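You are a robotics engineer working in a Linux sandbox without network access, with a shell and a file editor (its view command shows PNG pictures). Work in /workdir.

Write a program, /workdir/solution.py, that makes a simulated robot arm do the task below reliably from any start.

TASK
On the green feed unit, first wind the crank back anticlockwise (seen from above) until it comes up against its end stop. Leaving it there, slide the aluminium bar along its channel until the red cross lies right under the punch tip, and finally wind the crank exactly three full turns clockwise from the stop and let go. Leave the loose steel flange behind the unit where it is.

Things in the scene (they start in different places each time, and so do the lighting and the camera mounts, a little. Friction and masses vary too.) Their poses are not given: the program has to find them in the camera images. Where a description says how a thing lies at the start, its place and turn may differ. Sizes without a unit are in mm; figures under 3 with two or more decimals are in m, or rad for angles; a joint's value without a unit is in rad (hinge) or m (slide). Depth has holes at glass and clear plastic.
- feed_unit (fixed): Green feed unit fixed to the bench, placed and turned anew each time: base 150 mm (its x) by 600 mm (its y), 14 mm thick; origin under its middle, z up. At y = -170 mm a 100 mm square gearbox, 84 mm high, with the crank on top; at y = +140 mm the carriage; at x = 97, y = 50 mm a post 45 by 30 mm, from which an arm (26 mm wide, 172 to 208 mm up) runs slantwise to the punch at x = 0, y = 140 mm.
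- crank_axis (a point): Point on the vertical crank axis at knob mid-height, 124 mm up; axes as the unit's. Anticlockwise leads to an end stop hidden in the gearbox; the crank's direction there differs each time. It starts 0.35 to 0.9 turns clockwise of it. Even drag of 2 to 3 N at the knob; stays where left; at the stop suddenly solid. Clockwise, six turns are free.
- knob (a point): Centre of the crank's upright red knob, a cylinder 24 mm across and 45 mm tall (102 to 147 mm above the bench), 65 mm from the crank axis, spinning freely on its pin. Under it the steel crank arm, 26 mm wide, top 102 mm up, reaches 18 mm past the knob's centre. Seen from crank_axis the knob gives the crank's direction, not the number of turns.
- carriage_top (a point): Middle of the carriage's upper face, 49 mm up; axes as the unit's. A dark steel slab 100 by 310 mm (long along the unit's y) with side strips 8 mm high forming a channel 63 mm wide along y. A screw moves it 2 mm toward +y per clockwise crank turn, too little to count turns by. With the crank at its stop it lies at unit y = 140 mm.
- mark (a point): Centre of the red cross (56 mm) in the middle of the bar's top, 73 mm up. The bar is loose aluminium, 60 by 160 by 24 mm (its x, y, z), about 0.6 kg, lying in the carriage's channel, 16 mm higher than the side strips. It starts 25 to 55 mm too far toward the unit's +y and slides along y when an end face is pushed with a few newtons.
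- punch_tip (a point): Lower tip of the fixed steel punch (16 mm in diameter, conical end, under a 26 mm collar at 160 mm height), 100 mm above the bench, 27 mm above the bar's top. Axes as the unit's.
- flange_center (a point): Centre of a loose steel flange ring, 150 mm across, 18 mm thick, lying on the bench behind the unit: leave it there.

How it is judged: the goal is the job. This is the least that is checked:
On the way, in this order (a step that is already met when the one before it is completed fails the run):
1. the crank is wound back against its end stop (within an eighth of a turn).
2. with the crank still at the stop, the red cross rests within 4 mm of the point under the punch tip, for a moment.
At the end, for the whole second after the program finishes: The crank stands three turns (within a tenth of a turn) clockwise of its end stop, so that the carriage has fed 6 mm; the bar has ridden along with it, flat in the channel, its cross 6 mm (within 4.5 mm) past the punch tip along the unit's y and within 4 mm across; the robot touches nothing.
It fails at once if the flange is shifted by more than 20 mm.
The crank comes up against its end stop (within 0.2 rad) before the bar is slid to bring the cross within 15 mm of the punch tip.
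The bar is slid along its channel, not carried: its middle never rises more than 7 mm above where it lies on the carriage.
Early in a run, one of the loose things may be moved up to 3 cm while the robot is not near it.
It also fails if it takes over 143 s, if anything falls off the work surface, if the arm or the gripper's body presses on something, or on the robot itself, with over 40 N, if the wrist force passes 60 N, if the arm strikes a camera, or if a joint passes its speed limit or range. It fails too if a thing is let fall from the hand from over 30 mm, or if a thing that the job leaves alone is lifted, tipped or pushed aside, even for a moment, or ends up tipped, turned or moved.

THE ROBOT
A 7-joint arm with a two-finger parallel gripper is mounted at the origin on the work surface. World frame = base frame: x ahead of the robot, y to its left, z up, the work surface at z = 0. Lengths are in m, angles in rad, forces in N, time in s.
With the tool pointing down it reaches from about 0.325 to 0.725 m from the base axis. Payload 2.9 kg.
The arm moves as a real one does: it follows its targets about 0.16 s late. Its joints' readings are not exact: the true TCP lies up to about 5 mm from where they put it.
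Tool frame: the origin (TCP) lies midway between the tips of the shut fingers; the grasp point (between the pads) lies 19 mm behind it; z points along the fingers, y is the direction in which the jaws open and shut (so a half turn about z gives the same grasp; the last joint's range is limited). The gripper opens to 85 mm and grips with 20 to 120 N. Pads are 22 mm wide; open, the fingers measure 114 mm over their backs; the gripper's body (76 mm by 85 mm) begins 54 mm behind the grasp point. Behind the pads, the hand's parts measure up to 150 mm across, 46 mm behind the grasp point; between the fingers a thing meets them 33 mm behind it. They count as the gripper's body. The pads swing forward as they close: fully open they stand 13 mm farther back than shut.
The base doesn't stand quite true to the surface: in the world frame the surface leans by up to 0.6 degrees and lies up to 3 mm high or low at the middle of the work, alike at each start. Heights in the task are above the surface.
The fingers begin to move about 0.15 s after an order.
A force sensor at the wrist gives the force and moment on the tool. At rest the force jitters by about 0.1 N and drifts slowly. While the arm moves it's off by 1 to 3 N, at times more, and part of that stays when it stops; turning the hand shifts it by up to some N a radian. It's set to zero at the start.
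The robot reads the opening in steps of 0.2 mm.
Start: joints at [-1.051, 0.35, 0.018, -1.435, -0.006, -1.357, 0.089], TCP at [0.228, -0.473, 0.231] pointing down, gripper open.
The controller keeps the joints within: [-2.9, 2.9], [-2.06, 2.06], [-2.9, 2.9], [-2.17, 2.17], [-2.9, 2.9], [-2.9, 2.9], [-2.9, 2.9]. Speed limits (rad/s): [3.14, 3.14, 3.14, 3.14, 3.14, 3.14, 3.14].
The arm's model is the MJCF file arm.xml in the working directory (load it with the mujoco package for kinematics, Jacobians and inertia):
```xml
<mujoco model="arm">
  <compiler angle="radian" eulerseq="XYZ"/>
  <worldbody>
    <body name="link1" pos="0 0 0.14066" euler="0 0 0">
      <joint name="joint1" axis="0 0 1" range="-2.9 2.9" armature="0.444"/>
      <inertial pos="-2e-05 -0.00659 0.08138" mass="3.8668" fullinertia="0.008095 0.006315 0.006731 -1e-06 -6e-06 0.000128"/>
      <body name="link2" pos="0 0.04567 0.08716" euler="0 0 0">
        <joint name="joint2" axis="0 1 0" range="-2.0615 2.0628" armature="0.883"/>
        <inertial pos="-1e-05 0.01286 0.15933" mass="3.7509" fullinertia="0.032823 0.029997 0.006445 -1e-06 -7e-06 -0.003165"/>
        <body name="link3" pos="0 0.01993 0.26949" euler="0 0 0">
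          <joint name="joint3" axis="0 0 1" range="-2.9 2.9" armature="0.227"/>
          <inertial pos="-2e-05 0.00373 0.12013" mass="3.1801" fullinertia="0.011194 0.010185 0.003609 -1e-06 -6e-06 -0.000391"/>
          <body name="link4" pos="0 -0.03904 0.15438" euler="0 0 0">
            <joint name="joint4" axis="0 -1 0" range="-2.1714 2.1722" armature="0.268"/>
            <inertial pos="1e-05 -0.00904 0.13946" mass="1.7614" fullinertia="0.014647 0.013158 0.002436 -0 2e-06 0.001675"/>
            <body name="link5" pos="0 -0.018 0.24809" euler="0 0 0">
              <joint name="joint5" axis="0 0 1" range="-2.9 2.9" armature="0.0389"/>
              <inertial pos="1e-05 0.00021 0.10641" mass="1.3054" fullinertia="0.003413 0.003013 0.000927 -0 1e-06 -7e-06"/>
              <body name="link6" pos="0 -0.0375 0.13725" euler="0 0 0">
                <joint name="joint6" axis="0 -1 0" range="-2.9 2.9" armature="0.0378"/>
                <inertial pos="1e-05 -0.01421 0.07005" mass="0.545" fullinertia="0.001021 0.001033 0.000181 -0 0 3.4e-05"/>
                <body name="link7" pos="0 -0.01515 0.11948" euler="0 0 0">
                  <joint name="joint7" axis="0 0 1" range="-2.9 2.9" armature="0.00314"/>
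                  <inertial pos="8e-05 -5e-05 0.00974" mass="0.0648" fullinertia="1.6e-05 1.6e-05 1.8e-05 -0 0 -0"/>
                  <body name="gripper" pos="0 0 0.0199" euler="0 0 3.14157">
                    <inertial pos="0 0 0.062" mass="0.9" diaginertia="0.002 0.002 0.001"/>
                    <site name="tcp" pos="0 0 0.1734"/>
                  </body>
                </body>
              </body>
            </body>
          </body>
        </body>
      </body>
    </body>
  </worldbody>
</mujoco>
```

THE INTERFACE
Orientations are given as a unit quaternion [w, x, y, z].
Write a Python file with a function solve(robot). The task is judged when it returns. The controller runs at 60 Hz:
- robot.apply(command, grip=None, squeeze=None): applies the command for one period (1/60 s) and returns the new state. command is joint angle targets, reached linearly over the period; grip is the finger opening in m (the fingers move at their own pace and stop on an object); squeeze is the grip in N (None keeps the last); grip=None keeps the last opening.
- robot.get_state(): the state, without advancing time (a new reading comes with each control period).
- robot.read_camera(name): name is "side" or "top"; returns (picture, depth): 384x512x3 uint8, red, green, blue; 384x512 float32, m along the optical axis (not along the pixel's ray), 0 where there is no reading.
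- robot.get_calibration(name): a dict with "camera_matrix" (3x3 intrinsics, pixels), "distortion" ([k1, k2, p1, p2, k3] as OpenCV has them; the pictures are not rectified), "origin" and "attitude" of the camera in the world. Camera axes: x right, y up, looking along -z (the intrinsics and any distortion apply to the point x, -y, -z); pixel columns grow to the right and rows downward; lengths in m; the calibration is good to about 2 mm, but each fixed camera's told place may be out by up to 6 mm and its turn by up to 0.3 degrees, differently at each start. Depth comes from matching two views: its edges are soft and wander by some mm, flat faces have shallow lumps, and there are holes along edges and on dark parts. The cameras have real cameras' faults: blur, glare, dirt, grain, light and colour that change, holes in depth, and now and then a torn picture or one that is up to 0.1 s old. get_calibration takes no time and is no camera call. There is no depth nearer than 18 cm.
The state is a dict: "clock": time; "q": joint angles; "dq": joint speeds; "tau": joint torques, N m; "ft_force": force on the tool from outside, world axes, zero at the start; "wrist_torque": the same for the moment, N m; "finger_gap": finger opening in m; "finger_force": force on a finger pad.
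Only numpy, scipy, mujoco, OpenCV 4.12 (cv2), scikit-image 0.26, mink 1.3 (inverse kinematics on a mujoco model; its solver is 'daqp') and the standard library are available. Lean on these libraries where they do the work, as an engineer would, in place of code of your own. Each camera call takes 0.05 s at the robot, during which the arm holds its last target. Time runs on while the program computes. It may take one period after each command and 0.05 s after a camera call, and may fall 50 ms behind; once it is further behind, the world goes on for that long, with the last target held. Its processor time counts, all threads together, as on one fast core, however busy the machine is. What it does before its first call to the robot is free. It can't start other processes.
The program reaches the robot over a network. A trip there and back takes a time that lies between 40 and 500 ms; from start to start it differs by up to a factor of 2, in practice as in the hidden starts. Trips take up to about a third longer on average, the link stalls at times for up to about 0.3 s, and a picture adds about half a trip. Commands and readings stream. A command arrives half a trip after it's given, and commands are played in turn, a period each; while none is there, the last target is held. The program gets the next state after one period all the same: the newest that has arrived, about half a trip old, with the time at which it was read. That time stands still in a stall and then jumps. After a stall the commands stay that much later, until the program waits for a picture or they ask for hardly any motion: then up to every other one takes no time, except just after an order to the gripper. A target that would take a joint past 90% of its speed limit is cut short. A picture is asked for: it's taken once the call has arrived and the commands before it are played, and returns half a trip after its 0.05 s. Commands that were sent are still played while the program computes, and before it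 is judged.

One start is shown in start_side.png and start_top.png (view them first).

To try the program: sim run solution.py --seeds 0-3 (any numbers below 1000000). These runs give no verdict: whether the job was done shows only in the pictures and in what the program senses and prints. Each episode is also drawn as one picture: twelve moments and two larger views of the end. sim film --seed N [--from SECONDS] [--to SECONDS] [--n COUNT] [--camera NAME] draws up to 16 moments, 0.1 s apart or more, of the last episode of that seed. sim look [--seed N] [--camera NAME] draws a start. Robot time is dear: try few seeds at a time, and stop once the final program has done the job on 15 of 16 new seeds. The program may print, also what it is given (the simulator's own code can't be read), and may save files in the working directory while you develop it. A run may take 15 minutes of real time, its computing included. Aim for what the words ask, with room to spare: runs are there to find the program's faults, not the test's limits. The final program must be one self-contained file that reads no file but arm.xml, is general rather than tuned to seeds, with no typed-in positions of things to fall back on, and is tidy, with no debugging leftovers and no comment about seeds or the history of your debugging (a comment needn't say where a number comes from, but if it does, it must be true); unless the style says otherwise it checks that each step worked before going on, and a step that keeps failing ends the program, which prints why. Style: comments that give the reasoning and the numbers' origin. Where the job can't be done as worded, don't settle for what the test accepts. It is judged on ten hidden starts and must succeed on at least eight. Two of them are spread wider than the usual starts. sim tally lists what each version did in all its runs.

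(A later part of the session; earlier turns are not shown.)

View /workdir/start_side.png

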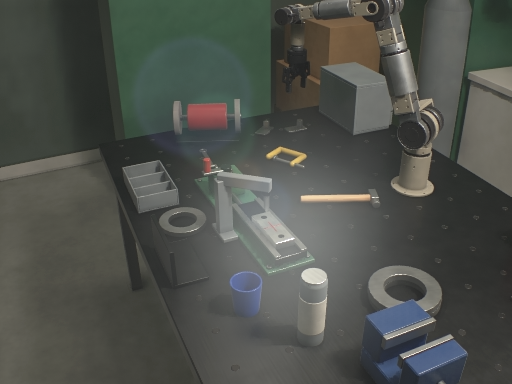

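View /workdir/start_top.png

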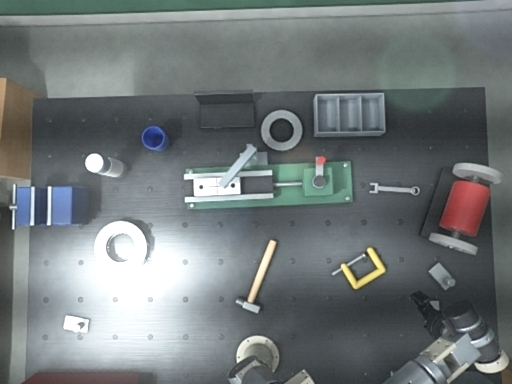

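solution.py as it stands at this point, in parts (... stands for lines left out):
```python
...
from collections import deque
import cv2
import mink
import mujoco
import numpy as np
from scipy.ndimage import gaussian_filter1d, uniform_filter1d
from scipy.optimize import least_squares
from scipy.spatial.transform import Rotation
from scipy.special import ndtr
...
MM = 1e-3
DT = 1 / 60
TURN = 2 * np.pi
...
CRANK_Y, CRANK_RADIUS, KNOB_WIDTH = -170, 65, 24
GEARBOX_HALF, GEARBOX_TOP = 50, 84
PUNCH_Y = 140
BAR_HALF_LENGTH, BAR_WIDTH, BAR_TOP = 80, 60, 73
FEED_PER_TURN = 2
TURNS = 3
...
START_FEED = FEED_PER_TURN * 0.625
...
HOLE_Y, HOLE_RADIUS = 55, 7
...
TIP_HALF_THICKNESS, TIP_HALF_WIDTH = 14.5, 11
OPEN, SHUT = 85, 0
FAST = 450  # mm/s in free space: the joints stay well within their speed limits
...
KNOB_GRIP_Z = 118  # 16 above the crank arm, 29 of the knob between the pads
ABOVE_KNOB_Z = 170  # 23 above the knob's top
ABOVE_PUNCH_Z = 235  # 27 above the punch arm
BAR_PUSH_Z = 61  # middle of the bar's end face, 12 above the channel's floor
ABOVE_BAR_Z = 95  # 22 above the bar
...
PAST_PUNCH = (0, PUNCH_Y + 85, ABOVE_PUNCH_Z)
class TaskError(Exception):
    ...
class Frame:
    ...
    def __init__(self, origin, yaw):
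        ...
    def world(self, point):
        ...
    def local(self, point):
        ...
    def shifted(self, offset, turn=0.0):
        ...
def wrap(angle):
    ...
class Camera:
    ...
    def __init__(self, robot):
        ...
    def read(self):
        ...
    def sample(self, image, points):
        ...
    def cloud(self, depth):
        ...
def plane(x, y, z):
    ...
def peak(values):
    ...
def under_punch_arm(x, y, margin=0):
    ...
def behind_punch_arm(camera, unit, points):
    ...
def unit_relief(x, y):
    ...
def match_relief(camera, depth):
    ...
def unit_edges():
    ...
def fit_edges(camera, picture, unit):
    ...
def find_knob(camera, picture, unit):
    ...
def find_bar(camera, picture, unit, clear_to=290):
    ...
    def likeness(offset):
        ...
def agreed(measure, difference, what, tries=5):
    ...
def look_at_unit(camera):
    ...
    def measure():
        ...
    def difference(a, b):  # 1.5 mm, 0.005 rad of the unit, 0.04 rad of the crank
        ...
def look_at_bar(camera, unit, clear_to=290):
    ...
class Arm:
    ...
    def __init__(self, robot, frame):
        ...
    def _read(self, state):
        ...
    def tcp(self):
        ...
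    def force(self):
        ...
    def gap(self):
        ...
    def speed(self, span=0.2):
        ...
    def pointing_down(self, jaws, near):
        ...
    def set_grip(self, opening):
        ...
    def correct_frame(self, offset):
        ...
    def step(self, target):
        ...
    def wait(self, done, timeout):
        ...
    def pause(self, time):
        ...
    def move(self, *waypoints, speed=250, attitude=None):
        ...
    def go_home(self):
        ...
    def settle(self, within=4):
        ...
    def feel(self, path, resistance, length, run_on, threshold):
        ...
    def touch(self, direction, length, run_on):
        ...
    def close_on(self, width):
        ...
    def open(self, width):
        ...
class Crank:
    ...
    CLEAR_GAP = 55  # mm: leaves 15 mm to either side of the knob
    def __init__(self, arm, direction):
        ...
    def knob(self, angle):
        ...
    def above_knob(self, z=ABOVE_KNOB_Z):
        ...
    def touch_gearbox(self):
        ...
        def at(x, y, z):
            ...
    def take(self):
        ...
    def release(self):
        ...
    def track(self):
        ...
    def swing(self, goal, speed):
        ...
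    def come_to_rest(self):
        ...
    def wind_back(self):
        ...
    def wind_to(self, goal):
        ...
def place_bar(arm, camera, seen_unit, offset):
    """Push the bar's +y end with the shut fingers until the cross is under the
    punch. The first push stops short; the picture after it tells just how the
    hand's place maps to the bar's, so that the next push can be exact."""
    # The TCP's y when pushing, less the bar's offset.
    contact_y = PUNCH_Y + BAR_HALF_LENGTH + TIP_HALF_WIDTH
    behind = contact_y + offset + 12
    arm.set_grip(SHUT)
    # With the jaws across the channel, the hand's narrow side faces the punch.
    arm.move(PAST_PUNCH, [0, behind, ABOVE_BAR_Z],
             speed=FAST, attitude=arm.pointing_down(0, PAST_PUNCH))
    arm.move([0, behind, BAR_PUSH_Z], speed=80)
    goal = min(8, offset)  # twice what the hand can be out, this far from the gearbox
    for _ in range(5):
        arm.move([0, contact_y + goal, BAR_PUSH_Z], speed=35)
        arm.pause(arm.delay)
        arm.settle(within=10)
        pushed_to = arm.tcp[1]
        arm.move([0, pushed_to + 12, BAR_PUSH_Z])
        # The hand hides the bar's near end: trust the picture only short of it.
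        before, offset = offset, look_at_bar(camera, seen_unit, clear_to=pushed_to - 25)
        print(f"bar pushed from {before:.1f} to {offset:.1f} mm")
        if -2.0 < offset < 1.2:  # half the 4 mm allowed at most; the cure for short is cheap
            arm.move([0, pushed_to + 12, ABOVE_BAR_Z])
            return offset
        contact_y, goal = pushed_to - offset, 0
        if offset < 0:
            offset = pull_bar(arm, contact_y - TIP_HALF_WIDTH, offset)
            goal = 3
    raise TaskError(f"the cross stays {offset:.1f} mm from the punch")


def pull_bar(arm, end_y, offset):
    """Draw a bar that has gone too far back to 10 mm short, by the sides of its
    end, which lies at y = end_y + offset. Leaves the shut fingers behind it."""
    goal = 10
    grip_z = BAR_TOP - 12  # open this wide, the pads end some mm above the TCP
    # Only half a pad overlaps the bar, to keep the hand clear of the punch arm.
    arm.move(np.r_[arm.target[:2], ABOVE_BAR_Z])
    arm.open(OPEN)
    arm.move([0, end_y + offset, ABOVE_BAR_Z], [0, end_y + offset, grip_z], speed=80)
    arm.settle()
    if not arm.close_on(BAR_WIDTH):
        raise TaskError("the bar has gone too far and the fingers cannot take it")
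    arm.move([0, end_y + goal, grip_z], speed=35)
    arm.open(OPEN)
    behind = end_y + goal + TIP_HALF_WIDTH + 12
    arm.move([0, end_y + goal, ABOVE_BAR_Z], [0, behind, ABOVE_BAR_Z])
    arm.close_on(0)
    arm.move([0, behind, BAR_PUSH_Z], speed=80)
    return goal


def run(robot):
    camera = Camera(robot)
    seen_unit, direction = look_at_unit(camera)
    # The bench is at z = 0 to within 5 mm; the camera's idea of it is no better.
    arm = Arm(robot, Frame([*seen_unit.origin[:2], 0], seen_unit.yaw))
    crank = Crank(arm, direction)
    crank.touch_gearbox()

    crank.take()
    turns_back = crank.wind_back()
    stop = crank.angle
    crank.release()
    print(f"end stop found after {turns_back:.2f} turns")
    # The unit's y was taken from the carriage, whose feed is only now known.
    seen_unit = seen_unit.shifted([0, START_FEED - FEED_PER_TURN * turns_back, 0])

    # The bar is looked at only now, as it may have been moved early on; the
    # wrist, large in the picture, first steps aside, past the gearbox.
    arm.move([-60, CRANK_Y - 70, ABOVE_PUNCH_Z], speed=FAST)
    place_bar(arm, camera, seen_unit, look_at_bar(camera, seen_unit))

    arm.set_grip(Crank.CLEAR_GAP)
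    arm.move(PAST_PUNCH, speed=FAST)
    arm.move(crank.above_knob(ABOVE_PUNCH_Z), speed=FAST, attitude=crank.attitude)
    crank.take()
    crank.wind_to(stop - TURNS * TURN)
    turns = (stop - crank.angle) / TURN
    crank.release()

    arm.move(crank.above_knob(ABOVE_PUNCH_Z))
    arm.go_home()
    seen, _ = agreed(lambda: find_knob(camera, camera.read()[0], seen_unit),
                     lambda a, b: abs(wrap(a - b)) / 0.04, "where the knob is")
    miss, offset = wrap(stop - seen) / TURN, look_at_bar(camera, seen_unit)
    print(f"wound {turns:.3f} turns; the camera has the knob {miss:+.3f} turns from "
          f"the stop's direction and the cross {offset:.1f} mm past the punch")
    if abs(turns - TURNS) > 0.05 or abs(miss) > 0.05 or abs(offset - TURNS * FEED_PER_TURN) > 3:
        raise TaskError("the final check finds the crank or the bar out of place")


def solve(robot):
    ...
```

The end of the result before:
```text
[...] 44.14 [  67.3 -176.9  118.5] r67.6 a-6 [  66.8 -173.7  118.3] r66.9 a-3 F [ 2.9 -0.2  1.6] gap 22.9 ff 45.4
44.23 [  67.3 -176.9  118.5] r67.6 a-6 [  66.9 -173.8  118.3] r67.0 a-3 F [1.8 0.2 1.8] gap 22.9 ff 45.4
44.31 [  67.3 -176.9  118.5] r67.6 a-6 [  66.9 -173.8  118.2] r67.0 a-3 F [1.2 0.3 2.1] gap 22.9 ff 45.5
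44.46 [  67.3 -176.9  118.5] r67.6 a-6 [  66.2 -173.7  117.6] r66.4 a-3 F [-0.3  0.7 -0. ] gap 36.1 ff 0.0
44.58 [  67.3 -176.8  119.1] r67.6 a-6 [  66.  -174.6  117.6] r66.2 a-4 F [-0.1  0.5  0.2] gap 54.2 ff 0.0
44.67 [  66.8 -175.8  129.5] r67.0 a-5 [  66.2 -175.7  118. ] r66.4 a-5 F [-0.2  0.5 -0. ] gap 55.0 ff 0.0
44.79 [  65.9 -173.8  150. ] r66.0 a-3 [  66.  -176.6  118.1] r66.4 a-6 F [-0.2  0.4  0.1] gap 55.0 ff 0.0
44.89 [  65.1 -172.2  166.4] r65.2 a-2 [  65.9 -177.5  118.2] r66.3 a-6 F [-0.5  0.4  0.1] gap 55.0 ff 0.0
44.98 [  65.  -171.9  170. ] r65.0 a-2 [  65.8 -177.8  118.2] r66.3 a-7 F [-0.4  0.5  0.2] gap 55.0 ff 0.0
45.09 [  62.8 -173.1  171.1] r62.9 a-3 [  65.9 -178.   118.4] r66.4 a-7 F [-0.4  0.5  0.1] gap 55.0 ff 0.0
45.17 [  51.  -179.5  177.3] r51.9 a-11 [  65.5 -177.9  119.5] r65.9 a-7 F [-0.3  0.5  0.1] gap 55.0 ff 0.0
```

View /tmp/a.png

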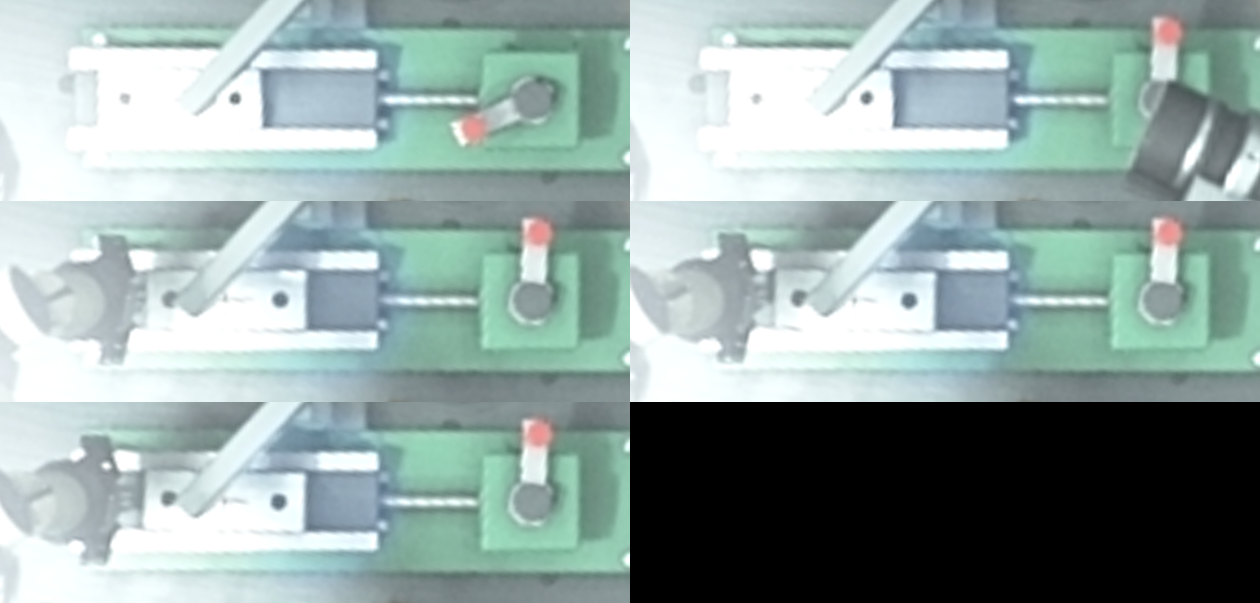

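```bash
cd /workdir; cat > ed.py <<'E'
s=open('solution.py').read()
def rep(a,b):
    global s
    assert s.count(a)==1,(s.count(a),a); s=s.replace(a,b)
def between(a,b,new):
    global s
    i=s.index(a); j=s.index(b,i); s=s[:i]+new+s[j:]
between("def pull_bar","def run(",'''def pull_bar(arm, end_y, offset):
    """Draw back a bar that has gone too far, by the sides of its end, which lies
    at y = end_y + offset. Leaves the shut fingers behind it; returns its offset."""
    grip_z = BAR_TOP - 11  # open this wide, the pads end some mm above the TCP
    arm.move(np.r_[arm.target[:2], ABOVE_BAR_Z])
    arm.open(OPEN)
    # Only half a pad overlaps the bar, to keep the hand clear of the punch arm.
    arm.move([0, end_y + offset, ABOVE_BAR_Z], [0, end_y + offset, grip_z], speed=80)
    arm.settle()
    if not arm.close_on(BAR_WIDTH):
        raise TaskError("the bar has gone too far and the fingers cannot take it")
    # Aim well short of the punch, as the hand will trail, and 1 mm up, so that
    # it does not press the bar onto the channel's floor.
    held_at = arm.tcp[1]
    arm.move([0, end_y + 18, grip_z + 1], speed=35)
    arm.pause(arm.delay)
    arm.settle(within=15)
    offset += arm.tcp[1] - held_at
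    arm.open(OPEN)
    behind = end_y + offset + TIP_HALF_WIDTH + 12
    arm.move(np.r_[arm.target[:2], ABOVE_BAR_Z], [0, behind, ABOVE_BAR_Z])
    arm.set_grip(SHUT)
    if not arm.wait(lambda: arm.gap < 10, timeout=3.0):
        raise TaskError("the fingers do not shut")
    arm.move([0, behind, BAR_PUSH_Z], speed=80)
    return offset


''')
rep("            goal = 3\n","            goal = 3  # the grip may have skewed the bar: creep up on the goal again\n")
open('solution.py','w').write(s)
E
python ed.py; cat solution.py wrap.py | sed 's/goal = min(8, offset)/goal = -7/' > t2.py; sim run t2.py --seeds 116 & sim run t2.py --seeds 134; wait
```

```text
seed 134: ran (98.21 s, 0.34 s of it while the program computed)
  peaks (forces smoothed over 0.04 s; joint_speed as a share of its limit): {'wrist_N': 25.91, 'joint_speed': 0.34}
  printed:
       [touch] t 3.5-7.2 Fmax 12.8 [  63.09 -202.21   68.12]
       [touch] t 8.0-13.1 Fmax 8.6 [  35.95 -224.87   68.13]
       [touch] t 13.8-17.6 Fmax 16.1 [  39.99 -212.     85.81]
       [take] t 18.2-21.4 Fmax 5.0 
       [wind_back] t 21.5-42.7 Fmax 26.3 0.79
       [release] t 42.8-43.8 Fmax 12.9 
    end stop found after 0.79 turns
    bar pushed from 42.8 to -4.6 mm
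       [pull_bar] t 54.1-63.1 Fmax 29.5 3.06
    bar pushed from 3.1 to 3.3 mm
    bar pushed from 3.3 to -0.0 mm
       [place_bar] t 45.6-68.7 Fmax 29.5 -0.04
       [take] t 71.4-74.3 Fmax 8.6 
       [wind_to] t 74.4-90.9 Fmax 14.9 
       [release] t 90.9-92.1 Fmax 4.5 
    wound 2.999 turns; the camera has the knob +0.001 turns from the stop's direction and the cross 6.6 mm past the punch
    data/r_537283.pkl unit [0.468 0.029 0.   ] 0.109 touch offset [2.1 9.6 1.8] qmax [1.04 0.67 0.   1.87 0.01 1.36 1.08]
seed 134 drawn, picture: /workdir/pics/film_23_134.png
1 run
seed 116: ran (103.92 s, 0.38 s of it while the program computed)
  peaks (forces smoothed over 0.04 s; joint_speed as a share of its limit): {'wrist_N': 23.76, 'joint_speed': 0.28}
  printed:
       [touch] t 4.2-8.6 Fmax 12.5 [  63.05 -202.18   68.11]
       [touch] t 9.4-14.3 Fmax 8.8 [  36.   -236.51   68.11]
       [touch] t 15.1-19.5 Fmax 11.6 [  40.02 -211.98   85.54]
       [take] t 20.1-23.6 Fmax 12.6 
       [wind_back] t 23.6-43.6 Fmax 23.4 0.68
       [release] t 43.6-45.0 Fmax 23.2 
    end stop found after 0.68 turns
    bar pushed from 38.4 to -4.9 mm
       [pull_bar] t 56.0-65.3 Fmax 15.1 3.58
    bar pushed from 3.6 to 2.7 mm
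    bar pushed from 2.7 to 1.0 mm
       [place_bar] t 47.2-71.8 Fmax 15.1 1.03
       [take] t 74.7-77.8 Fmax 3.7 
       [wind_to] t 77.8-95.6 Fmax 21.8 
       [release] t 95.6-96.8 Fmax 7.6 
    wound 2.998 turns; the camera has the knob -0.004 turns from the stop's direction and the cross 6.1 mm past the punch
    data/r_553410.pkl unit [0.514 0.08  0.   ] 0.181 touch offset [ 2.  -2.   1.5] qmax [1.04 0.77 0.   1.72 0.01 1.48 1.13]
seed 116 drawn, picture: /workdir/pics/film_24_116.png
1 run
```

```bash
cd /workdir; cat > ed.py <<'E'
s=open('solution.py').read()
def rep(a,b):
    global s
    assert s.count(a)==1,(s.count(a),a); s=s.replace(a,b)
rep("    contact_y = PUNCH_Y + BAR_HALF_LENGTH + TIP_HALF_WIDTH\n","    contact_y = drawn_y = PUNCH_Y + BAR_HALF_LENGTH + TIP_HALF_WIDTH\n")
rep('''    goal = min(8, offset)  # twice what the hand can be out, this far from the gearbox
''','''    arm.settle()
    goal = min(8, offset)  # this far from the gearbox the hand is out by a few mm
''')
rep('''        if -2.0 < offset < 1.2:  # half the 4 mm allowed at most; the cure for short is cheap
''','''        # Of the 4 mm allowed, half is left for the camera's error. The bound is
        # tighter on the short side, where another push is quickly done.
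        if -2.0 < offset < 1.2:
''')
rep('''        if offset < 0:
''','''        if abs(contact_y - drawn_y) > 12:  # pushing on could take the hand into the punch arm
            raise TaskError("the bar is not where the hand should have pushed it")
        if offset < 0:
''')
rep("# The bench is at z = 0 to within 5 mm; the camera's idea of it is no better.","# The bench is at z = 0 to within about 5 mm, which the camera cannot better.")
open('solution.py','w').write(s)
E
python ed.py; cat solution.py; awk 'length>100' solution.py
```

```text
"""Feed unit: wind the crank back to its stop, slide the bar under the punch,
then wind three turns forward.

How the job is split between the senses:
* The top camera finds the unit, the crank's direction and the bar. It is good
  to about 1 mm between parts of the unit, but its told pose (6 mm, 0.3 deg at
  1.2 m) and the arm's readings (5 mm) together leave up to some 17 mm between
  picture and hand.
* That offset is removed by touching three faces of the gearbox.
* Readings come back up to a second after the command that caused them. The arm
  gives way by 2 to 5 N/mm (measured against the gearbox), so the force at a
  contact is set by how far the target runs on in that time. The program times
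  the link and feels its way at a speed that keeps this run-on to a few mm.
* In contact the hand trails its target by up to about 10 mm (measured on the
  crank), so results are taken from the readings and never from the targets.

Lengths in the unit's frame are in mm, lengths in the world frame in m.
"""
from collections import deque

import cv2
import mink
import mujoco
import numpy as np
from scipy.ndimage import gaussian_filter1d, uniform_filter1d
from scipy.optimize import least_squares
from scipy.spatial.transform import Rotation
from scipy.special import ndtr

cv2.setNumThreads(1)  # the time of all threads is charged to the program

MM = 1e-3
DT = 1 / 60
TURN = 2 * np.pi

# The unit, from the task's description (mm).
CRANK_Y, CRANK_RADIUS, KNOB_WIDTH = -170, 65, 24
GEARBOX_HALF, GEARBOX_TOP = 50, 84
PUNCH_Y = 140
BAR_HALF_LENGTH, BAR_WIDTH, BAR_TOP = 80, 60, 73
FEED_PER_TURN = 2
TURNS = 3
# The carriage starts 0.35 to 0.9 turns from its stop: take the middle, good to
# 0.6 mm, until the winding back has told the true figure.
START_FEED = FEED_PER_TURN * 0.625
# Two dark holes in the bar's top, either side of the cross (from the pictures).
HOLE_Y, HOLE_RADIUS = 55, 7

# Half sizes of the shut fingertips (mm): along the jaws' motion, (114 - 85) / 2
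# from the description, and across it, half a pad.
TIP_HALF_THICKNESS, TIP_HALF_WIDTH = 14.5, 11
OPEN, SHUT = 85, 0

FAST = 450  # mm/s in free space: the joints stay well within their speed limits

# Heights of the TCP above the bench (mm).
KNOB_GRIP_Z = 118  # 16 above the crank arm, 29 of the knob between the pads
ABOVE_KNOB_Z = 170  # 23 above the knob's top
ABOVE_PUNCH_Z = 235  # 27 above the punch arm
BAR_PUSH_Z = 61  # middle of the bar's end face, 12 above the channel's floor
ABOVE_BAR_Z = 95  # 22 above the bar
# From here the hand can go down: the punch arm reaches 18 mm past the punch, and
# the hand's body is 43 mm in half width, which leaves 24 mm.
PAST_PUNCH = (0, PUNCH_Y + 85, ABOVE_PUNCH_Z)


class TaskError(Exception):
    """A step failed and cannot be put right."""


class Frame:
    """An upright frame: maps points in mm to the world and back."""

    def __init__(self, origin, yaw):
        self.origin, self.yaw = np.asarray(origin, float), yaw
        self.axes = Rotation.from_euler("z", yaw).as_matrix()

    def world(self, point):
        return np.asarray(point) * MM @ self.axes.T + self.origin

    def local(self, point):
        return (point - self.origin) @ self.axes / MM

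    def shifted(self, offset, turn=0.0):
        return Frame(self.world(offset), self.yaw + turn)


def wrap(angle):
    return (angle + np.pi) % TURN - np.pi


# ---------------------------------------------------------------- vision

class Camera:
    """The top camera, whose pictures are resampled at given world points."""

    def __init__(self, robot):
        self.robot = robot
        calibration = robot.get_calibration("top")
        self.matrix = np.asarray(calibration["camera_matrix"], float)
        self.distortion = np.asarray(calibration["distortion"], float)
        self.origin = np.asarray(calibration["origin"], float)
        attitude = Rotation.from_quat(calibration["attitude"], scalar_first=True)
        self.axes = attitude.as_matrix() @ np.diag([1.0, -1.0, -1.0])  # as OpenCV's

    def read(self):
        picture, depth = self.robot.read_camera("top")
        return picture.astype(np.float32), depth

    def sample(self, image, points):
        """The image's values at a 2-D array of world points."""
        seen = (points.reshape(-1, 3) - self.origin) @ self.axes
        pixels, _ = cv2.projectPoints(seen, np.zeros(3), np.zeros(3), self.matrix, self.distortion)
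        pixels = pixels.reshape(*points.shape[:2], 2).astype(np.float32)
        return cv2.remap(image, pixels, None, cv2.INTER_CUBIC)

    def cloud(self, depth):
        rows, columns = np.nonzero(depth > 0)
        pixels = np.c_[columns, rows].astype(float)[:, None]
        rays = cv2.undistortPoints(pixels, self.matrix, self.distortion)[:, 0]
        rays = np.c_[rays, np.ones(len(rays))]
        return (rays * depth[rows, columns, None]) @ self.axes.T + self.origin


def plane(x, y, z):
    return np.stack([x, y, np.full_like(x, z)], axis=-1)


def peak(values):
    """Index of the maximum, refined by a parabola through its neighbours."""
    i = int(np.clip(values.argmax(), 1, len(values) - 2))
    left, middle, right = values[i - 1:i + 2]
    bend = left - 2 * middle + right
    return i + (np.clip((left - right) / (2 * bend), -1, 1) if bend < 0 else 0)


def under_punch_arm(x, y, margin=0):
    """Whether (x, y) lies under the 26 mm wide arm from the punch to the post."""
    dx, dy = 97, 50 - PUNCH_Y
    length = np.hypot(dx, dy)
    along = (x * dx + (y - PUNCH_Y) * dy) / length
    across = (x * dy - (y - PUNCH_Y) * dx) / length
    half = 13 + margin
    return (along > -half) & (along < length + half) & (abs(across) < half)


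def behind_punch_arm(camera, unit, points):
    """Whether the punch arm (172 to 208 mm up) hides these points of the unit,
    with a margin of two pixels for blur."""
    eye = unit.local(camera.origin)
    hidden = np.zeros(points.shape[:-1], bool)
    for z in (172, 208):
        share = (z - points[..., 2:]) / (eye[2] - points[..., 2:])
        crossing = points + share * (eye - points)
        hidden |= under_punch_arm(crossing[..., 0], crossing[..., 1], margin=7)
    return hidden


def unit_relief(x, y):
    """Rough height of the unit. The punch arm is cut off at 120 mm, like the
    measured heights, so that it does not outweigh the other parts."""
    height = np.zeros(x.shape, np.float32)
    height[(abs(x) < 75) & (abs(y) < 300)] = 14
    height[(abs(x) < 50) & (abs(y - PUNCH_Y) < 155)] = 55
    height[(abs(x) < BAR_WIDTH / 2) & (abs(y - PUNCH_Y - 40) < BAR_HALF_LENGTH)] = BAR_TOP
    height[(abs(x) < GEARBOX_HALF) & (abs(y - CRANK_Y) < GEARBOX_HALF)] = GEARBOX_TOP
    height[under_punch_arm(x, y)] = 120
    return height


def match_relief(camera, depth):
    """Rough pose of the unit: correlate its relief with a height map of all
    that the arm can reach, at every 4 degrees. None if nothing is like it."""
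    cell, corner, shape = 0.008, np.array([-0.05, -0.70]), (140, 175)
    points = camera.cloud(depth)
    cells = np.floor((points[:, :2] - corner) / cell).astype(int)
    keep = ((cells >= 0) & (cells < shape)).all(1) & (abs(points[:, 2] - 0.11) < 0.15)
    z, index = points[keep, 2], np.ravel_multi_index(cells[keep].T, shape)
    if not (z < 0.015).any():
        return None
    bench = np.median(z[z < 0.015])
    total = np.bincount(index, np.clip((z - bench) / MM, -10, 120), np.prod(shape))
    count = np.bincount(index, minlength=np.prod(shape))
    heights = (total / np.maximum(count, 1)).reshape(shape).astype(np.float32)

    half = 42  # cells: holds the 600 mm base at any turn
    steps = np.arange(-half, half + 1) * cell / MM
    gx, gy = np.meshgrid(steps, steps, indexing="ij")
    best, best_score = None, 0.75  # the unit scores 0.9 or more in the pictures
    for yaw in np.radians(np.arange(-180, 180, 4)):
        x, y = np.cos(yaw) * gx + np.sin(yaw) * gy, np.cos(yaw) * gy - np.sin(yaw) * gx
        relief = unit_relief(x, y)
        outline = ((abs(x) < 90) & (abs(y) < 315)).astype(np.float32)
        energy = np.maximum(cv2.matchTemplate(heights ** 2, outline, cv2.TM_CCORR), 1e3)
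        score = cv2.matchTemplate(heights, relief, cv2.TM_CCORR) / np.sqrt(energy * (relief ** 2).sum())
        if score.max() > best_score:
            best_score = score.max()
            middle = np.array(np.unravel_index(score.argmax(), score.shape)) + half + 0.5
            best = Frame([*(corner + middle * cell), bench], yaw)
    return best


def unit_edges():
    """Short pieces of edge: (middle, outward normal, half length, is it green).
    Only the ends of the bright side strips fix y: they lie evenly about the
    punch, so errors of scale and glare cancel just where the bar must go."""
    middle = PUNCH_Y + START_FEED
    edges = []
    for side in (-1, 1):
        for y in range(0, 290, 20):
            edges.append(((side * 50, y, 57), (side, 0, 0), 9, False))
        for y in range(-280, -20, 20):
            edges.append(((side * 75, y, 14), (side, 0, 0), 9, True))
        for x in (37, 44):
            for end in (-1, 1):
                edges.append(((side * x, middle + end * 155, 57), (0, end, 0), 2, False))
    return [np.array(column) for column in zip(*edges)]


def fit_edges(camera, picture, unit):
    """Refine the unit's pose on the picture's edges. None if they disagree."""
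    brightness = picture.mean(2)
    greenness = picture[..., 1] - picture[..., ::2].mean(2)
    middles, normals, halves, green = unit_edges()
    tangents = np.cross(normals, [0, 0, 1])
    lever = 300  # mm: puts the turn on the same scale as the shifts
    jacobian = np.c_[normals[:, :2], np.cross(middles, normals)[:, 2] / lever]
    visible = ~behind_punch_arm(camera, unit, middles + 9 * tangents)
    visible &= ~behind_punch_arm(camera, unit, middles - 9 * tangents)
    for reach in (14, 8, 6):  # mm searched to either side of each edge
        across = np.arange(-reach, reach + 1.0)[:, None, None]
        shifts, contrast = np.zeros((2, len(middles)))
        for i, middle in enumerate(middles):
            along = np.linspace(-halves[i], halves[i], 7)[:, None]
            patch = unit.world(middle + across * normals[i] + along * tangents[i])
            profile = camera.sample(greenness if green[i] else brightness, patch).mean(1)
            fall = -gaussian_filter1d(profile, 1.5, order=1, mode="nearest")
            shifts[i], contrast[i] = peak(fall) - reach, fall.max()
        # Under one grey level per mm, glare has washed the edge out.
        use = visible & (abs(shifts) < reach - 1) & (contrast > 1)
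        if use.sum() < 20:
            return None
        fit = least_squares(lambda v: (jacobian @ v - shifts)[use], np.zeros(3),
                            loss="soft_l1", f_scale=0.7).x
        unit = unit.shifted([fit[0], fit[1], 0], fit[2] / lever)
    agree = use & (abs(jacobian @ fit - shifts) < 2.5)
    ends = agree[normals[:, 1] != 0].sum()
    return unit if ends >= 3 and agree.sum() > 0.5 * visible.sum() else None


def find_knob(camera, picture, unit):
    """The crank's direction in the unit's frame, or None. The red that shows
    is mostly the knob's top, so it is looked for 140 mm up."""
    redness = picture[..., 0] - picture[..., 1:].max(2)
    x, y = np.meshgrid(np.arange(-90.0, 91, 2), np.arange(-90.0, 91, 2))
    red = camera.sample(redness, unit.world(plane(x, y + CRANK_Y, 140)))
    red = cv2.GaussianBlur(red - np.median(red), (0, 0), 1.5)
    top = np.argmax(np.where(abs(np.hypot(x, y) - CRANK_RADIUS) < 8, red, -np.inf))
    if red.flat[top] < 25:  # the knob stands out by 60 or more in the pictures
        return None
    near = np.hypot(x - x.flat[top], y - y.flat[top]) < KNOB_WIDTH
    weight = np.maximum(red - red.flat[top] / 2, 0) * near
    kx, ky = np.average(x, weights=weight), np.average(y, weights=weight)
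    return np.arctan2(ky, kx) if abs(np.hypot(kx, ky) - CRANK_RADIUS) < 6 else None


def find_bar(camera, picture, unit, clear_to=290):
    """How far the cross lies past the punch along y (mm), or None.

    The cross is thinner than a pixel and ends up hidden under the punch arm,
    so the bar's ends and holes are matched instead; they lie evenly about it.
    Slopes along y are compared, which soft shadows and glare hardly change.
    Beyond y = clear_to the hand may be in the picture.
    """
    x, y = np.meshgrid(np.arange(-22.0, 23, 2), np.arange(20.0, clear_to))
    points = plane(x, y, BAR_TOP)
    seen = ~behind_punch_arm(camera, unit, points)
    slope = np.gradient(camera.sample(picture.mean(2), unit.world(points)), axis=0)[seen]

    def likeness(offset):
        blur = 2.0  # mm, a little over half a pixel
        along = abs(y - PUNCH_Y - offset)
        model = (ndtr((BAR_HALF_LENGTH - along) / blur)
                 - ndtr((HOLE_RADIUS - np.hypot(x, along - HOLE_Y)) / blur))
        expected = np.gradient(model, axis=0)[seen]
        return expected @ slope / (np.linalg.norm(expected) * np.linalg.norm(slope) + 1e-9)

    offsets = np.arange(-25.0, 91)
    scores = np.array([likeness(offset) for offset in offsets])
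    # The bar scores about 0.9 in the pictures, and 0.6 in strong glare.
    return offsets[0] + peak(scores) if scores.max() > 0.4 else None


def agreed(measure, difference, what, tries=5):
    """Measure until two pictures agree: one alone may be torn or stale.
    `difference` is scaled so that up to 1 counts as agreement."""
    earlier = []
    for _ in range(tries):
        value = measure()
        if value is None:
            continue
        for other in earlier:
            if difference(value, other) <= 1:
                return value, other
        earlier.append(value)
    raise TaskError(f"no two of {tries} pictures agreed on {what}")


def look_at_unit(camera):
    """The unit's frame as the camera has it, and the crank's direction."""
    unit = None

    def measure():
        nonlocal unit
        picture, depth = camera.read()
        rough = unit or match_relief(camera, depth)
        unit = rough and fit_edges(camera, picture, rough)
        direction = unit and find_knob(camera, picture, unit)
        return None if direction is None else (unit, direction)

    def difference(a, b):  # 1.5 mm, 0.005 rad of the unit, 0.04 rad of the crank
        return max(np.linalg.norm(a[0].local(b[0].origin)) / 1.5,
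                   abs(wrap(a[0].yaw - b[0].yaw)) / 0.005, abs(wrap(a[1] - b[1])) / 0.04)

    return agreed(measure, difference, "where the unit and its knob are")[0]


def look_at_bar(camera, unit, clear_to=290):
    return np.mean(agreed(lambda: find_bar(camera, camera.read()[0], unit, clear_to),
                          lambda a, b: abs(a - b) / 1.0, "where the bar is"))


# ---------------------------------------------------------------- motion

class Arm:
    """Streams TCP targets. Positions and forces are in `frame`, the unit's."""

    def __init__(self, robot, frame):
        self.robot, self.frame = robot, frame
        self.model = mujoco.MjModel.from_xml_path("arm.xml")
< truncated lines 341-471 >
...he hand; tell whether it did. The target gets at most `run_on` mm
        further than the readings know, even after a stall of 0.3 s."""
        speed = run_on / (self.delay + 0.3)
        for s in np.arange(0, length + run_on, speed * DT):
            self.step(path(s))
            # The force reading wanders by some N, so the hand must also have
            # stopped, unless the force is beyond doubt.
            force = resistance()
            if (force > threshold and self.speed() < speed / 2) or force > threshold + 6:
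                return True
        return False

    def touch(self, direction, length, run_on):
        """Feel along a straight line; return where the TCP was stopped."""
        direction = np.asarray(direction, float)
        self.settle()
        start, rest = self.target, self.force
        if not self.feel(lambda s: start + s * direction, lambda: (rest - self.force) @ direction,
                         length, run_on, threshold=3.5):
            raise TaskError("the gearbox is not where the camera saw it")
        contact = self.tcp
        self.move(start + ((contact - start) @ direction - 3) * direction)
        return contact

    def close_on(self, width):
        """Shut the fingers; tell whether they hold something of this width."""
        self.set_grip(SHUT)
        self.wait(lambda: self.gap < width - 5
                  or (self.gap < width + 4 and self.state["finger_force"] > 10), timeout=3.0)
        self.pause(0.2)  # let the grip build up
        return abs(self.gap - width) < 4

    def open(self, width):
        self.set_grip(width)
        if not self.wait(lambda: self.gap > width - 8, timeout=3.0):
            raise TaskError("the fingers do not open")


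# ---------------------------------------------------------------- the job

class Crank:
    """Turns the crank by its knob. The knob spins on its pin, so the hand goes
    round without turning. Angles count anticlockwise and are never wrapped."""

    CLEAR_GAP = 55  # mm: leaves 15 mm to either side of the knob

    def __init__(self, arm, direction):
        self.arm = arm
        self.angle = self.aim = direction  # as measured, and as steered
        axis = np.array([0, CRANK_Y, KNOB_GRIP_Z], float)
        # The jaws open along y, so that the hand can lean about y with its pads
        # still upright. It does so only where the far side of the circle is
        # beyond 0.74 m, at which the elbow is nearly straight; the wrist is
        # 0.313 m above the TCP (arm.xml). Positive lean: fingertips toward +x.
        place = arm.frame.world(axis)[:2]
        distance = np.linalg.norm(place)
        lack = max(distance + CRANK_RADIUS * MM - 0.74, 0)
        outward = place @ arm.frame.axes[:2, 0] / distance
        self.lean = np.clip(lack / 0.313 / outward, -0.25, 0.25)
        self.attitude = (mink.SO3.exp(-self.lean * arm.frame.axes[:, 1])
                         @ arm.pointing_down(np.pi / 2, axis))
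        # Centre the pads on the held part of the knob, about 15 mm above the TCP.
        self.centre = axis + [15 * np.tan(self.lean), 0, 0]
        self.rest = np.zeros(3)  # force reading with nothing touched
        self.give = np.zeros(3)  # how far the steered circle has yielded to forces

    def knob(self, angle):
        radius = CRANK_RADIUS * np.array([np.cos(angle), np.sin(angle), 0])
        return self.centre + self.give + radius

    def above_knob(self, z=ABOVE_KNOB_Z):
        return np.r_[self.knob(self.angle)[:2], z]

    def touch_gearbox(self):
        """Register the unit to the hand by touching two sides and the top of the
        gearbox, at the corner farthest from the knob. Each side is approached
        from 20 mm, more than camera and arm can be out together."""
        arm = self.arm
        sx, sy = np.where(np.array([np.cos(self.angle), np.sin(self.angle)]) > 0, -1, 1)
        overlap = 16  # of fingers and gearbox, as heights may be out by 10 mm
        low, high = GEARBOX_TOP - overlap, GEARBOX_TOP + 14
        # Fingers that lean over the gearbox meet its upper edge first.
        touch_x = GEARBOX_HALF + TIP_HALF_WIDTH + overlap * max(sx * np.tan(self.lean), 0)
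        touch_y = GEARBOX_HALF + TIP_HALF_THICKNESS
        touch_z = GEARBOX_TOP + TIP_HALF_WIDTH * abs(np.sin(self.lean))

        def at(x, y, z):
            return np.array([sx * x, CRANK_Y + sy * y, z], float)

        arm.set_grip(SHUT)
        arm.move(at(touch_x + 20, 32, 200), at(touch_x + 20, 32, low),
                 speed=FAST, attitude=self.attitude)
        contact = arm.touch([-sx, 0, 0], length=42, run_on=8)
        arm.correct_frame((contact - at(touch_x, 0, 0)) * [1, 0, 0])

        arm.move(at(touch_x + 10, 32, low), at(touch_x + 10, touch_y + 20, low),
                 at(36, touch_y + 20, low))
        contact = arm.touch([0, -sy, 0], length=42, run_on=8)
        arm.correct_frame((contact - at(0, touch_y, 0)) * [0, 1, 0])

        arm.move(at(36, touch_y + 8, low), at(36, touch_y + 8, high), at(40, 42, high))
        contact = arm.touch([0, 0, -1], length=28, run_on=5)  # the arm is stiffest this way
        arm.correct_frame((contact - at(0, 0, touch_z)) * [0, 0, 1])
        arm.move(at(40, 42, ABOVE_KNOB_Z))

    def take(self):
        arm = self.arm
        for _ in range(2):
            arm.set_grip(self.CLEAR_GAP)
            arm.move(self.above_knob())
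            arm.open(self.CLEAR_GAP)
            arm.move(self.knob(self.angle), speed=120)
            arm.settle()
            self.rest = arm.force
            if arm.close_on(KNOB_WIDTH):
                return
            self.release()
        raise TaskError("the fingers do not find the knob")

    def release(self):
        self.arm.open(self.CLEAR_GAP)
        self.give = np.zeros(3)
        self.arm.move(self.above_knob())

    def track(self):
        """Update the angle from the hand's place and check the hold. Returns
        the force against anticlockwise motion."""
        x, y, _ = self.arm.tcp - self.centre
        self.angle += wrap(np.arctan2(y, x) - self.angle)
        if abs(self.arm.gap - KNOB_WIDTH) > 5:
            raise TaskError("the knob has slipped from the fingers")
        outward = np.array([np.cos(self.angle), np.sin(self.angle), 0])
        force = self.arm.force - self.rest
        resistance = force @ [outward[1], -outward[0], 0]
        # A radial or upright force means that the circle is out of place: give
        # way to it. 0.15 mm/s per N takes about 2 s at 3 N/mm, slow enough for
        # the link; upright, the arm is some three times as stiff, so it gives
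        # less. A hard push along the circle disturbs the reading: pause then.
        if abs(resistance) < 7:
            velocity = 0.15 * (force @ outward) * outward + [0, 0, 0.04 * force[2]]
            self.give = np.clip(self.give + velocity * DT, [-6, -6, -2], [6, 6, 2])
        return resistance

    def swing(self, goal, speed):
        """Steer to the goal angle at `speed` mm/s, where the way is known to be
        free. Does not wait for the readings."""
        ramp = 30  # periods to speed up and to slow down
        steps = max(round(abs(goal - self.aim) * CRANK_RADIUS / speed / DT), 2)
        angles = np.pad(np.linspace(self.aim, goal, steps), ramp // 2, mode="edge")
        for self.aim in uniform_filter1d(angles, ramp, mode="nearest"):
            self.arm.step(self.knob(self.aim))
            self.track()
            if np.linalg.norm(self.arm.force - self.rest) > 45:  # the wrist's limit is 60 N
                self.arm.move(self.arm.tcp)
                raise TaskError("the crank binds")

    def come_to_rest(self):
        self.arm.settle(within=15)
        self.track()

    def wind_back(self):
        """Wind to the end stop; return the number of turns that took."""
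        start, false_alarms = self.angle, 0
        self.swing(start + 0.25 * TURN, speed=50)  # the stop is 0.35 turns or more away
        # 8 N is above the drag (3 N) plus the reading's error (3 N).
        while self.arm.feel(lambda s: self.knob(self.aim + s / CRANK_RADIUS), self.track,
                            length=(start + 1.15 * TURN - self.aim) * CRANK_RADIUS,
                            run_on=10, threshold=8):
            self.aim = self.angle
            self.arm.move(self.knob(self.aim))  # take the push off at once
            # While the run-on is still being played, a true stop pushes back
            # ever harder and the knob gets no further, but for the pads' give.
            hardest, furthest = 0, self.angle
            for _ in range(round(self.arm.delay / DT)):
                self.arm.step(self.arm.target)
                hardest, furthest = max(hardest, self.track()), max(furthest, self.angle)
            self.come_to_rest()
            if hardest > 8 and (furthest - self.aim) * CRANK_RADIUS < 5:
                return (self.angle - start) / TURN
            false_alarms += 1
            if false_alarms == 3:
                raise TaskError("the crank keeps catching, but on nothing solid")
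        raise TaskError("no end stop within 1.15 turns")

    def wind_to(self, goal):
        """Wind to the goal angle, then make up what the hand trails by."""
        self.swing(goal, speed=80)
        self.come_to_rest()
        for _ in range(2):
            if abs(goal - self.angle) < 0.005 * TURN:
                break
            self.swing(self.aim + goal - self.angle, speed=30)
            self.arm.pause(self.arm.delay)
            self.come_to_rest()


def place_bar(arm, camera, seen_unit, offset):
    """Push the bar's +y end with the shut fingers until the cross is under the
    punch. The first push stops short; the picture after it tells just how the
    hand's place maps to the bar's, so that the next push can be exact."""
    # The TCP's y when pushing, less the bar's offset.
    contact_y = drawn_y = PUNCH_Y + BAR_HALF_LENGTH + TIP_HALF_WIDTH
    behind = contact_y + offset + 12
    arm.set_grip(SHUT)
    # With the jaws across the channel, the hand's narrow side faces the punch.
    arm.move(PAST_PUNCH, [0, behind, ABOVE_BAR_Z],
             speed=FAST, attitude=arm.pointing_down(0, PAST_PUNCH))
    arm.move([0, behind, BAR_PUSH_Z], speed=80)
    arm.settle()
    goal = min(8, offset)  # this far from the gearbox the hand is out by a few mm
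    for _ in range(5):
        arm.move([0, contact_y + goal, BAR_PUSH_Z], speed=35)
        arm.pause(arm.delay)
        arm.settle(within=10)
        pushed_to = arm.tcp[1]
        arm.move([0, pushed_to + 12, BAR_PUSH_Z])
        # The hand hides the bar's near end: trust the picture only short of it.
        before, offset = offset, look_at_bar(camera, seen_unit, clear_to=pushed_to - 25)
        print(f"bar pushed from {before:.1f} to {offset:.1f} mm")
        # Of the 4 mm allowed, half is left for the camera's error. The bound is
        # tighter on the short side, where another push is quickly done.
        if -2.0 < offset < 1.2:
            arm.move([0, pushed_to + 12, ABOVE_BAR_Z])
            return offset
        contact_y, goal = pushed_to - offset, 0
        if abs(contact_y - drawn_y) > 12:  # pushing on could take the hand into the punch arm
            raise TaskError("the bar is not where the hand should have pushed it")
        if offset < 0:
            offset = pull_bar(arm, contact_y - TIP_HALF_WIDTH, offset)
            goal = 3  # the grip may have skewed the bar: creep up on the goal again
    raise TaskError(f"the cross stays {offset:.1f} mm from the punch")


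def pull_bar(arm, end_y, offset):
    """Draw back a bar that has gone too far, by the sides of its end, which lies
    at y = end_y + offset. Leaves the shut fingers behind it; returns its offset."""
    grip_z = BAR_TOP - 11  # open this wide, the pads end some mm above the TCP
    arm.move(np.r_[arm.target[:2], ABOVE_BAR_Z])
    arm.open(OPEN)
    # Only half a pad overlaps the bar, to keep the hand clear of the punch arm.
    arm.move([0, end_y + offset, ABOVE_BAR_Z], [0, end_y + offset, grip_z], speed=80)
    arm.settle()
    if not arm.close_on(BAR_WIDTH):
        raise TaskError("the bar has gone too far and the fingers cannot take it")
    # Aim well short of the punch, as the hand will trail, and 1 mm up, so that
    # it does not press the bar onto the channel's floor.
    held_at = arm.tcp[1]
    arm.move([0, end_y + 18, grip_z + 1], speed=35)
    arm.pause(arm.delay)
    arm.settle(within=15)
    offset += arm.tcp[1] - held_at
    arm.open(OPEN)
    behind = end_y + offset + TIP_HALF_WIDTH + 12
    arm.move(np.r_[arm.target[:2], ABOVE_BAR_Z], [0, behind, ABOVE_BAR_Z])
    arm.set_grip(SHUT)
    if not arm.wait(lambda: arm.gap < 10, timeout=3.0):
        raise TaskError("the fingers do not shut")
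    arm.move([0, behind, BAR_PUSH_Z], speed=80)
    return offset


def run(robot):
    camera = Camera(robot)
    seen_unit, direction = look_at_unit(camera)
    # The bench is at z = 0 to within about 5 mm, which the camera cannot better.
    arm = Arm(robot, Frame([*seen_unit.origin[:2], 0], seen_unit.yaw))
    crank = Crank(arm, direction)
    crank.touch_gearbox()

    crank.take()
    turns_back = crank.wind_back()
    stop = crank.angle
    crank.release()
    print(f"end stop found after {turns_back:.2f} turns")
    # The unit's y was taken from the carriage, whose feed is only now known.
    seen_unit = seen_unit.shifted([0, START_FEED - FEED_PER_TURN * turns_back, 0])

    # The bar is looked at only now, as it may have been moved early on; the
    # wrist, large in the picture, first steps aside, past the gearbox.
    arm.move([-60, CRANK_Y - 70, ABOVE_PUNCH_Z], speed=FAST)
    place_bar(arm, camera, seen_unit, look_at_bar(camera, seen_unit))

    arm.set_grip(Crank.CLEAR_GAP)
    arm.move(PAST_PUNCH, speed=FAST)
    arm.move(crank.above_knob(ABOVE_PUNCH_Z), speed=FAST, attitude=crank.attitude)
    crank.take()
    crank.wind_to(stop - TURNS * TURN)
    turns = (stop - crank.angle) / TURN
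    crank.release()

    arm.move(crank.above_knob(ABOVE_PUNCH_Z))
    arm.go_home()
    seen, _ = agreed(lambda: find_knob(camera, camera.read()[0], seen_unit),
                     lambda a, b: abs(wrap(a - b)) / 0.04, "where the knob is")
    miss, offset = wrap(stop - seen) / TURN, look_at_bar(camera, seen_unit)
    print(f"wound {turns:.3f} turns; the camera has the knob {miss:+.3f} turns from "
          f"the stop's direction and the cross {offset:.1f} mm past the punch")
    if abs(turns - TURNS) > 0.05 or abs(miss) > 0.05 or abs(offset - TURNS * FEED_PER_TURN) > 3:
        raise TaskError("the final check finds the crank or the bar out of place")


def solve(robot):
    try:
        run(robot)
    except TaskError as error:
        print(f"Stopped: {error}")
        score = cv2.matchTemplate(heights, relief, cv2.TM_CCORR) / np.sqrt(energy * (relief ** 2).sum())
        durations[0] = max(durations[0], 1.875 * np.linalg.norm(turn) / 1.5)  # rad/s, half the limit
```

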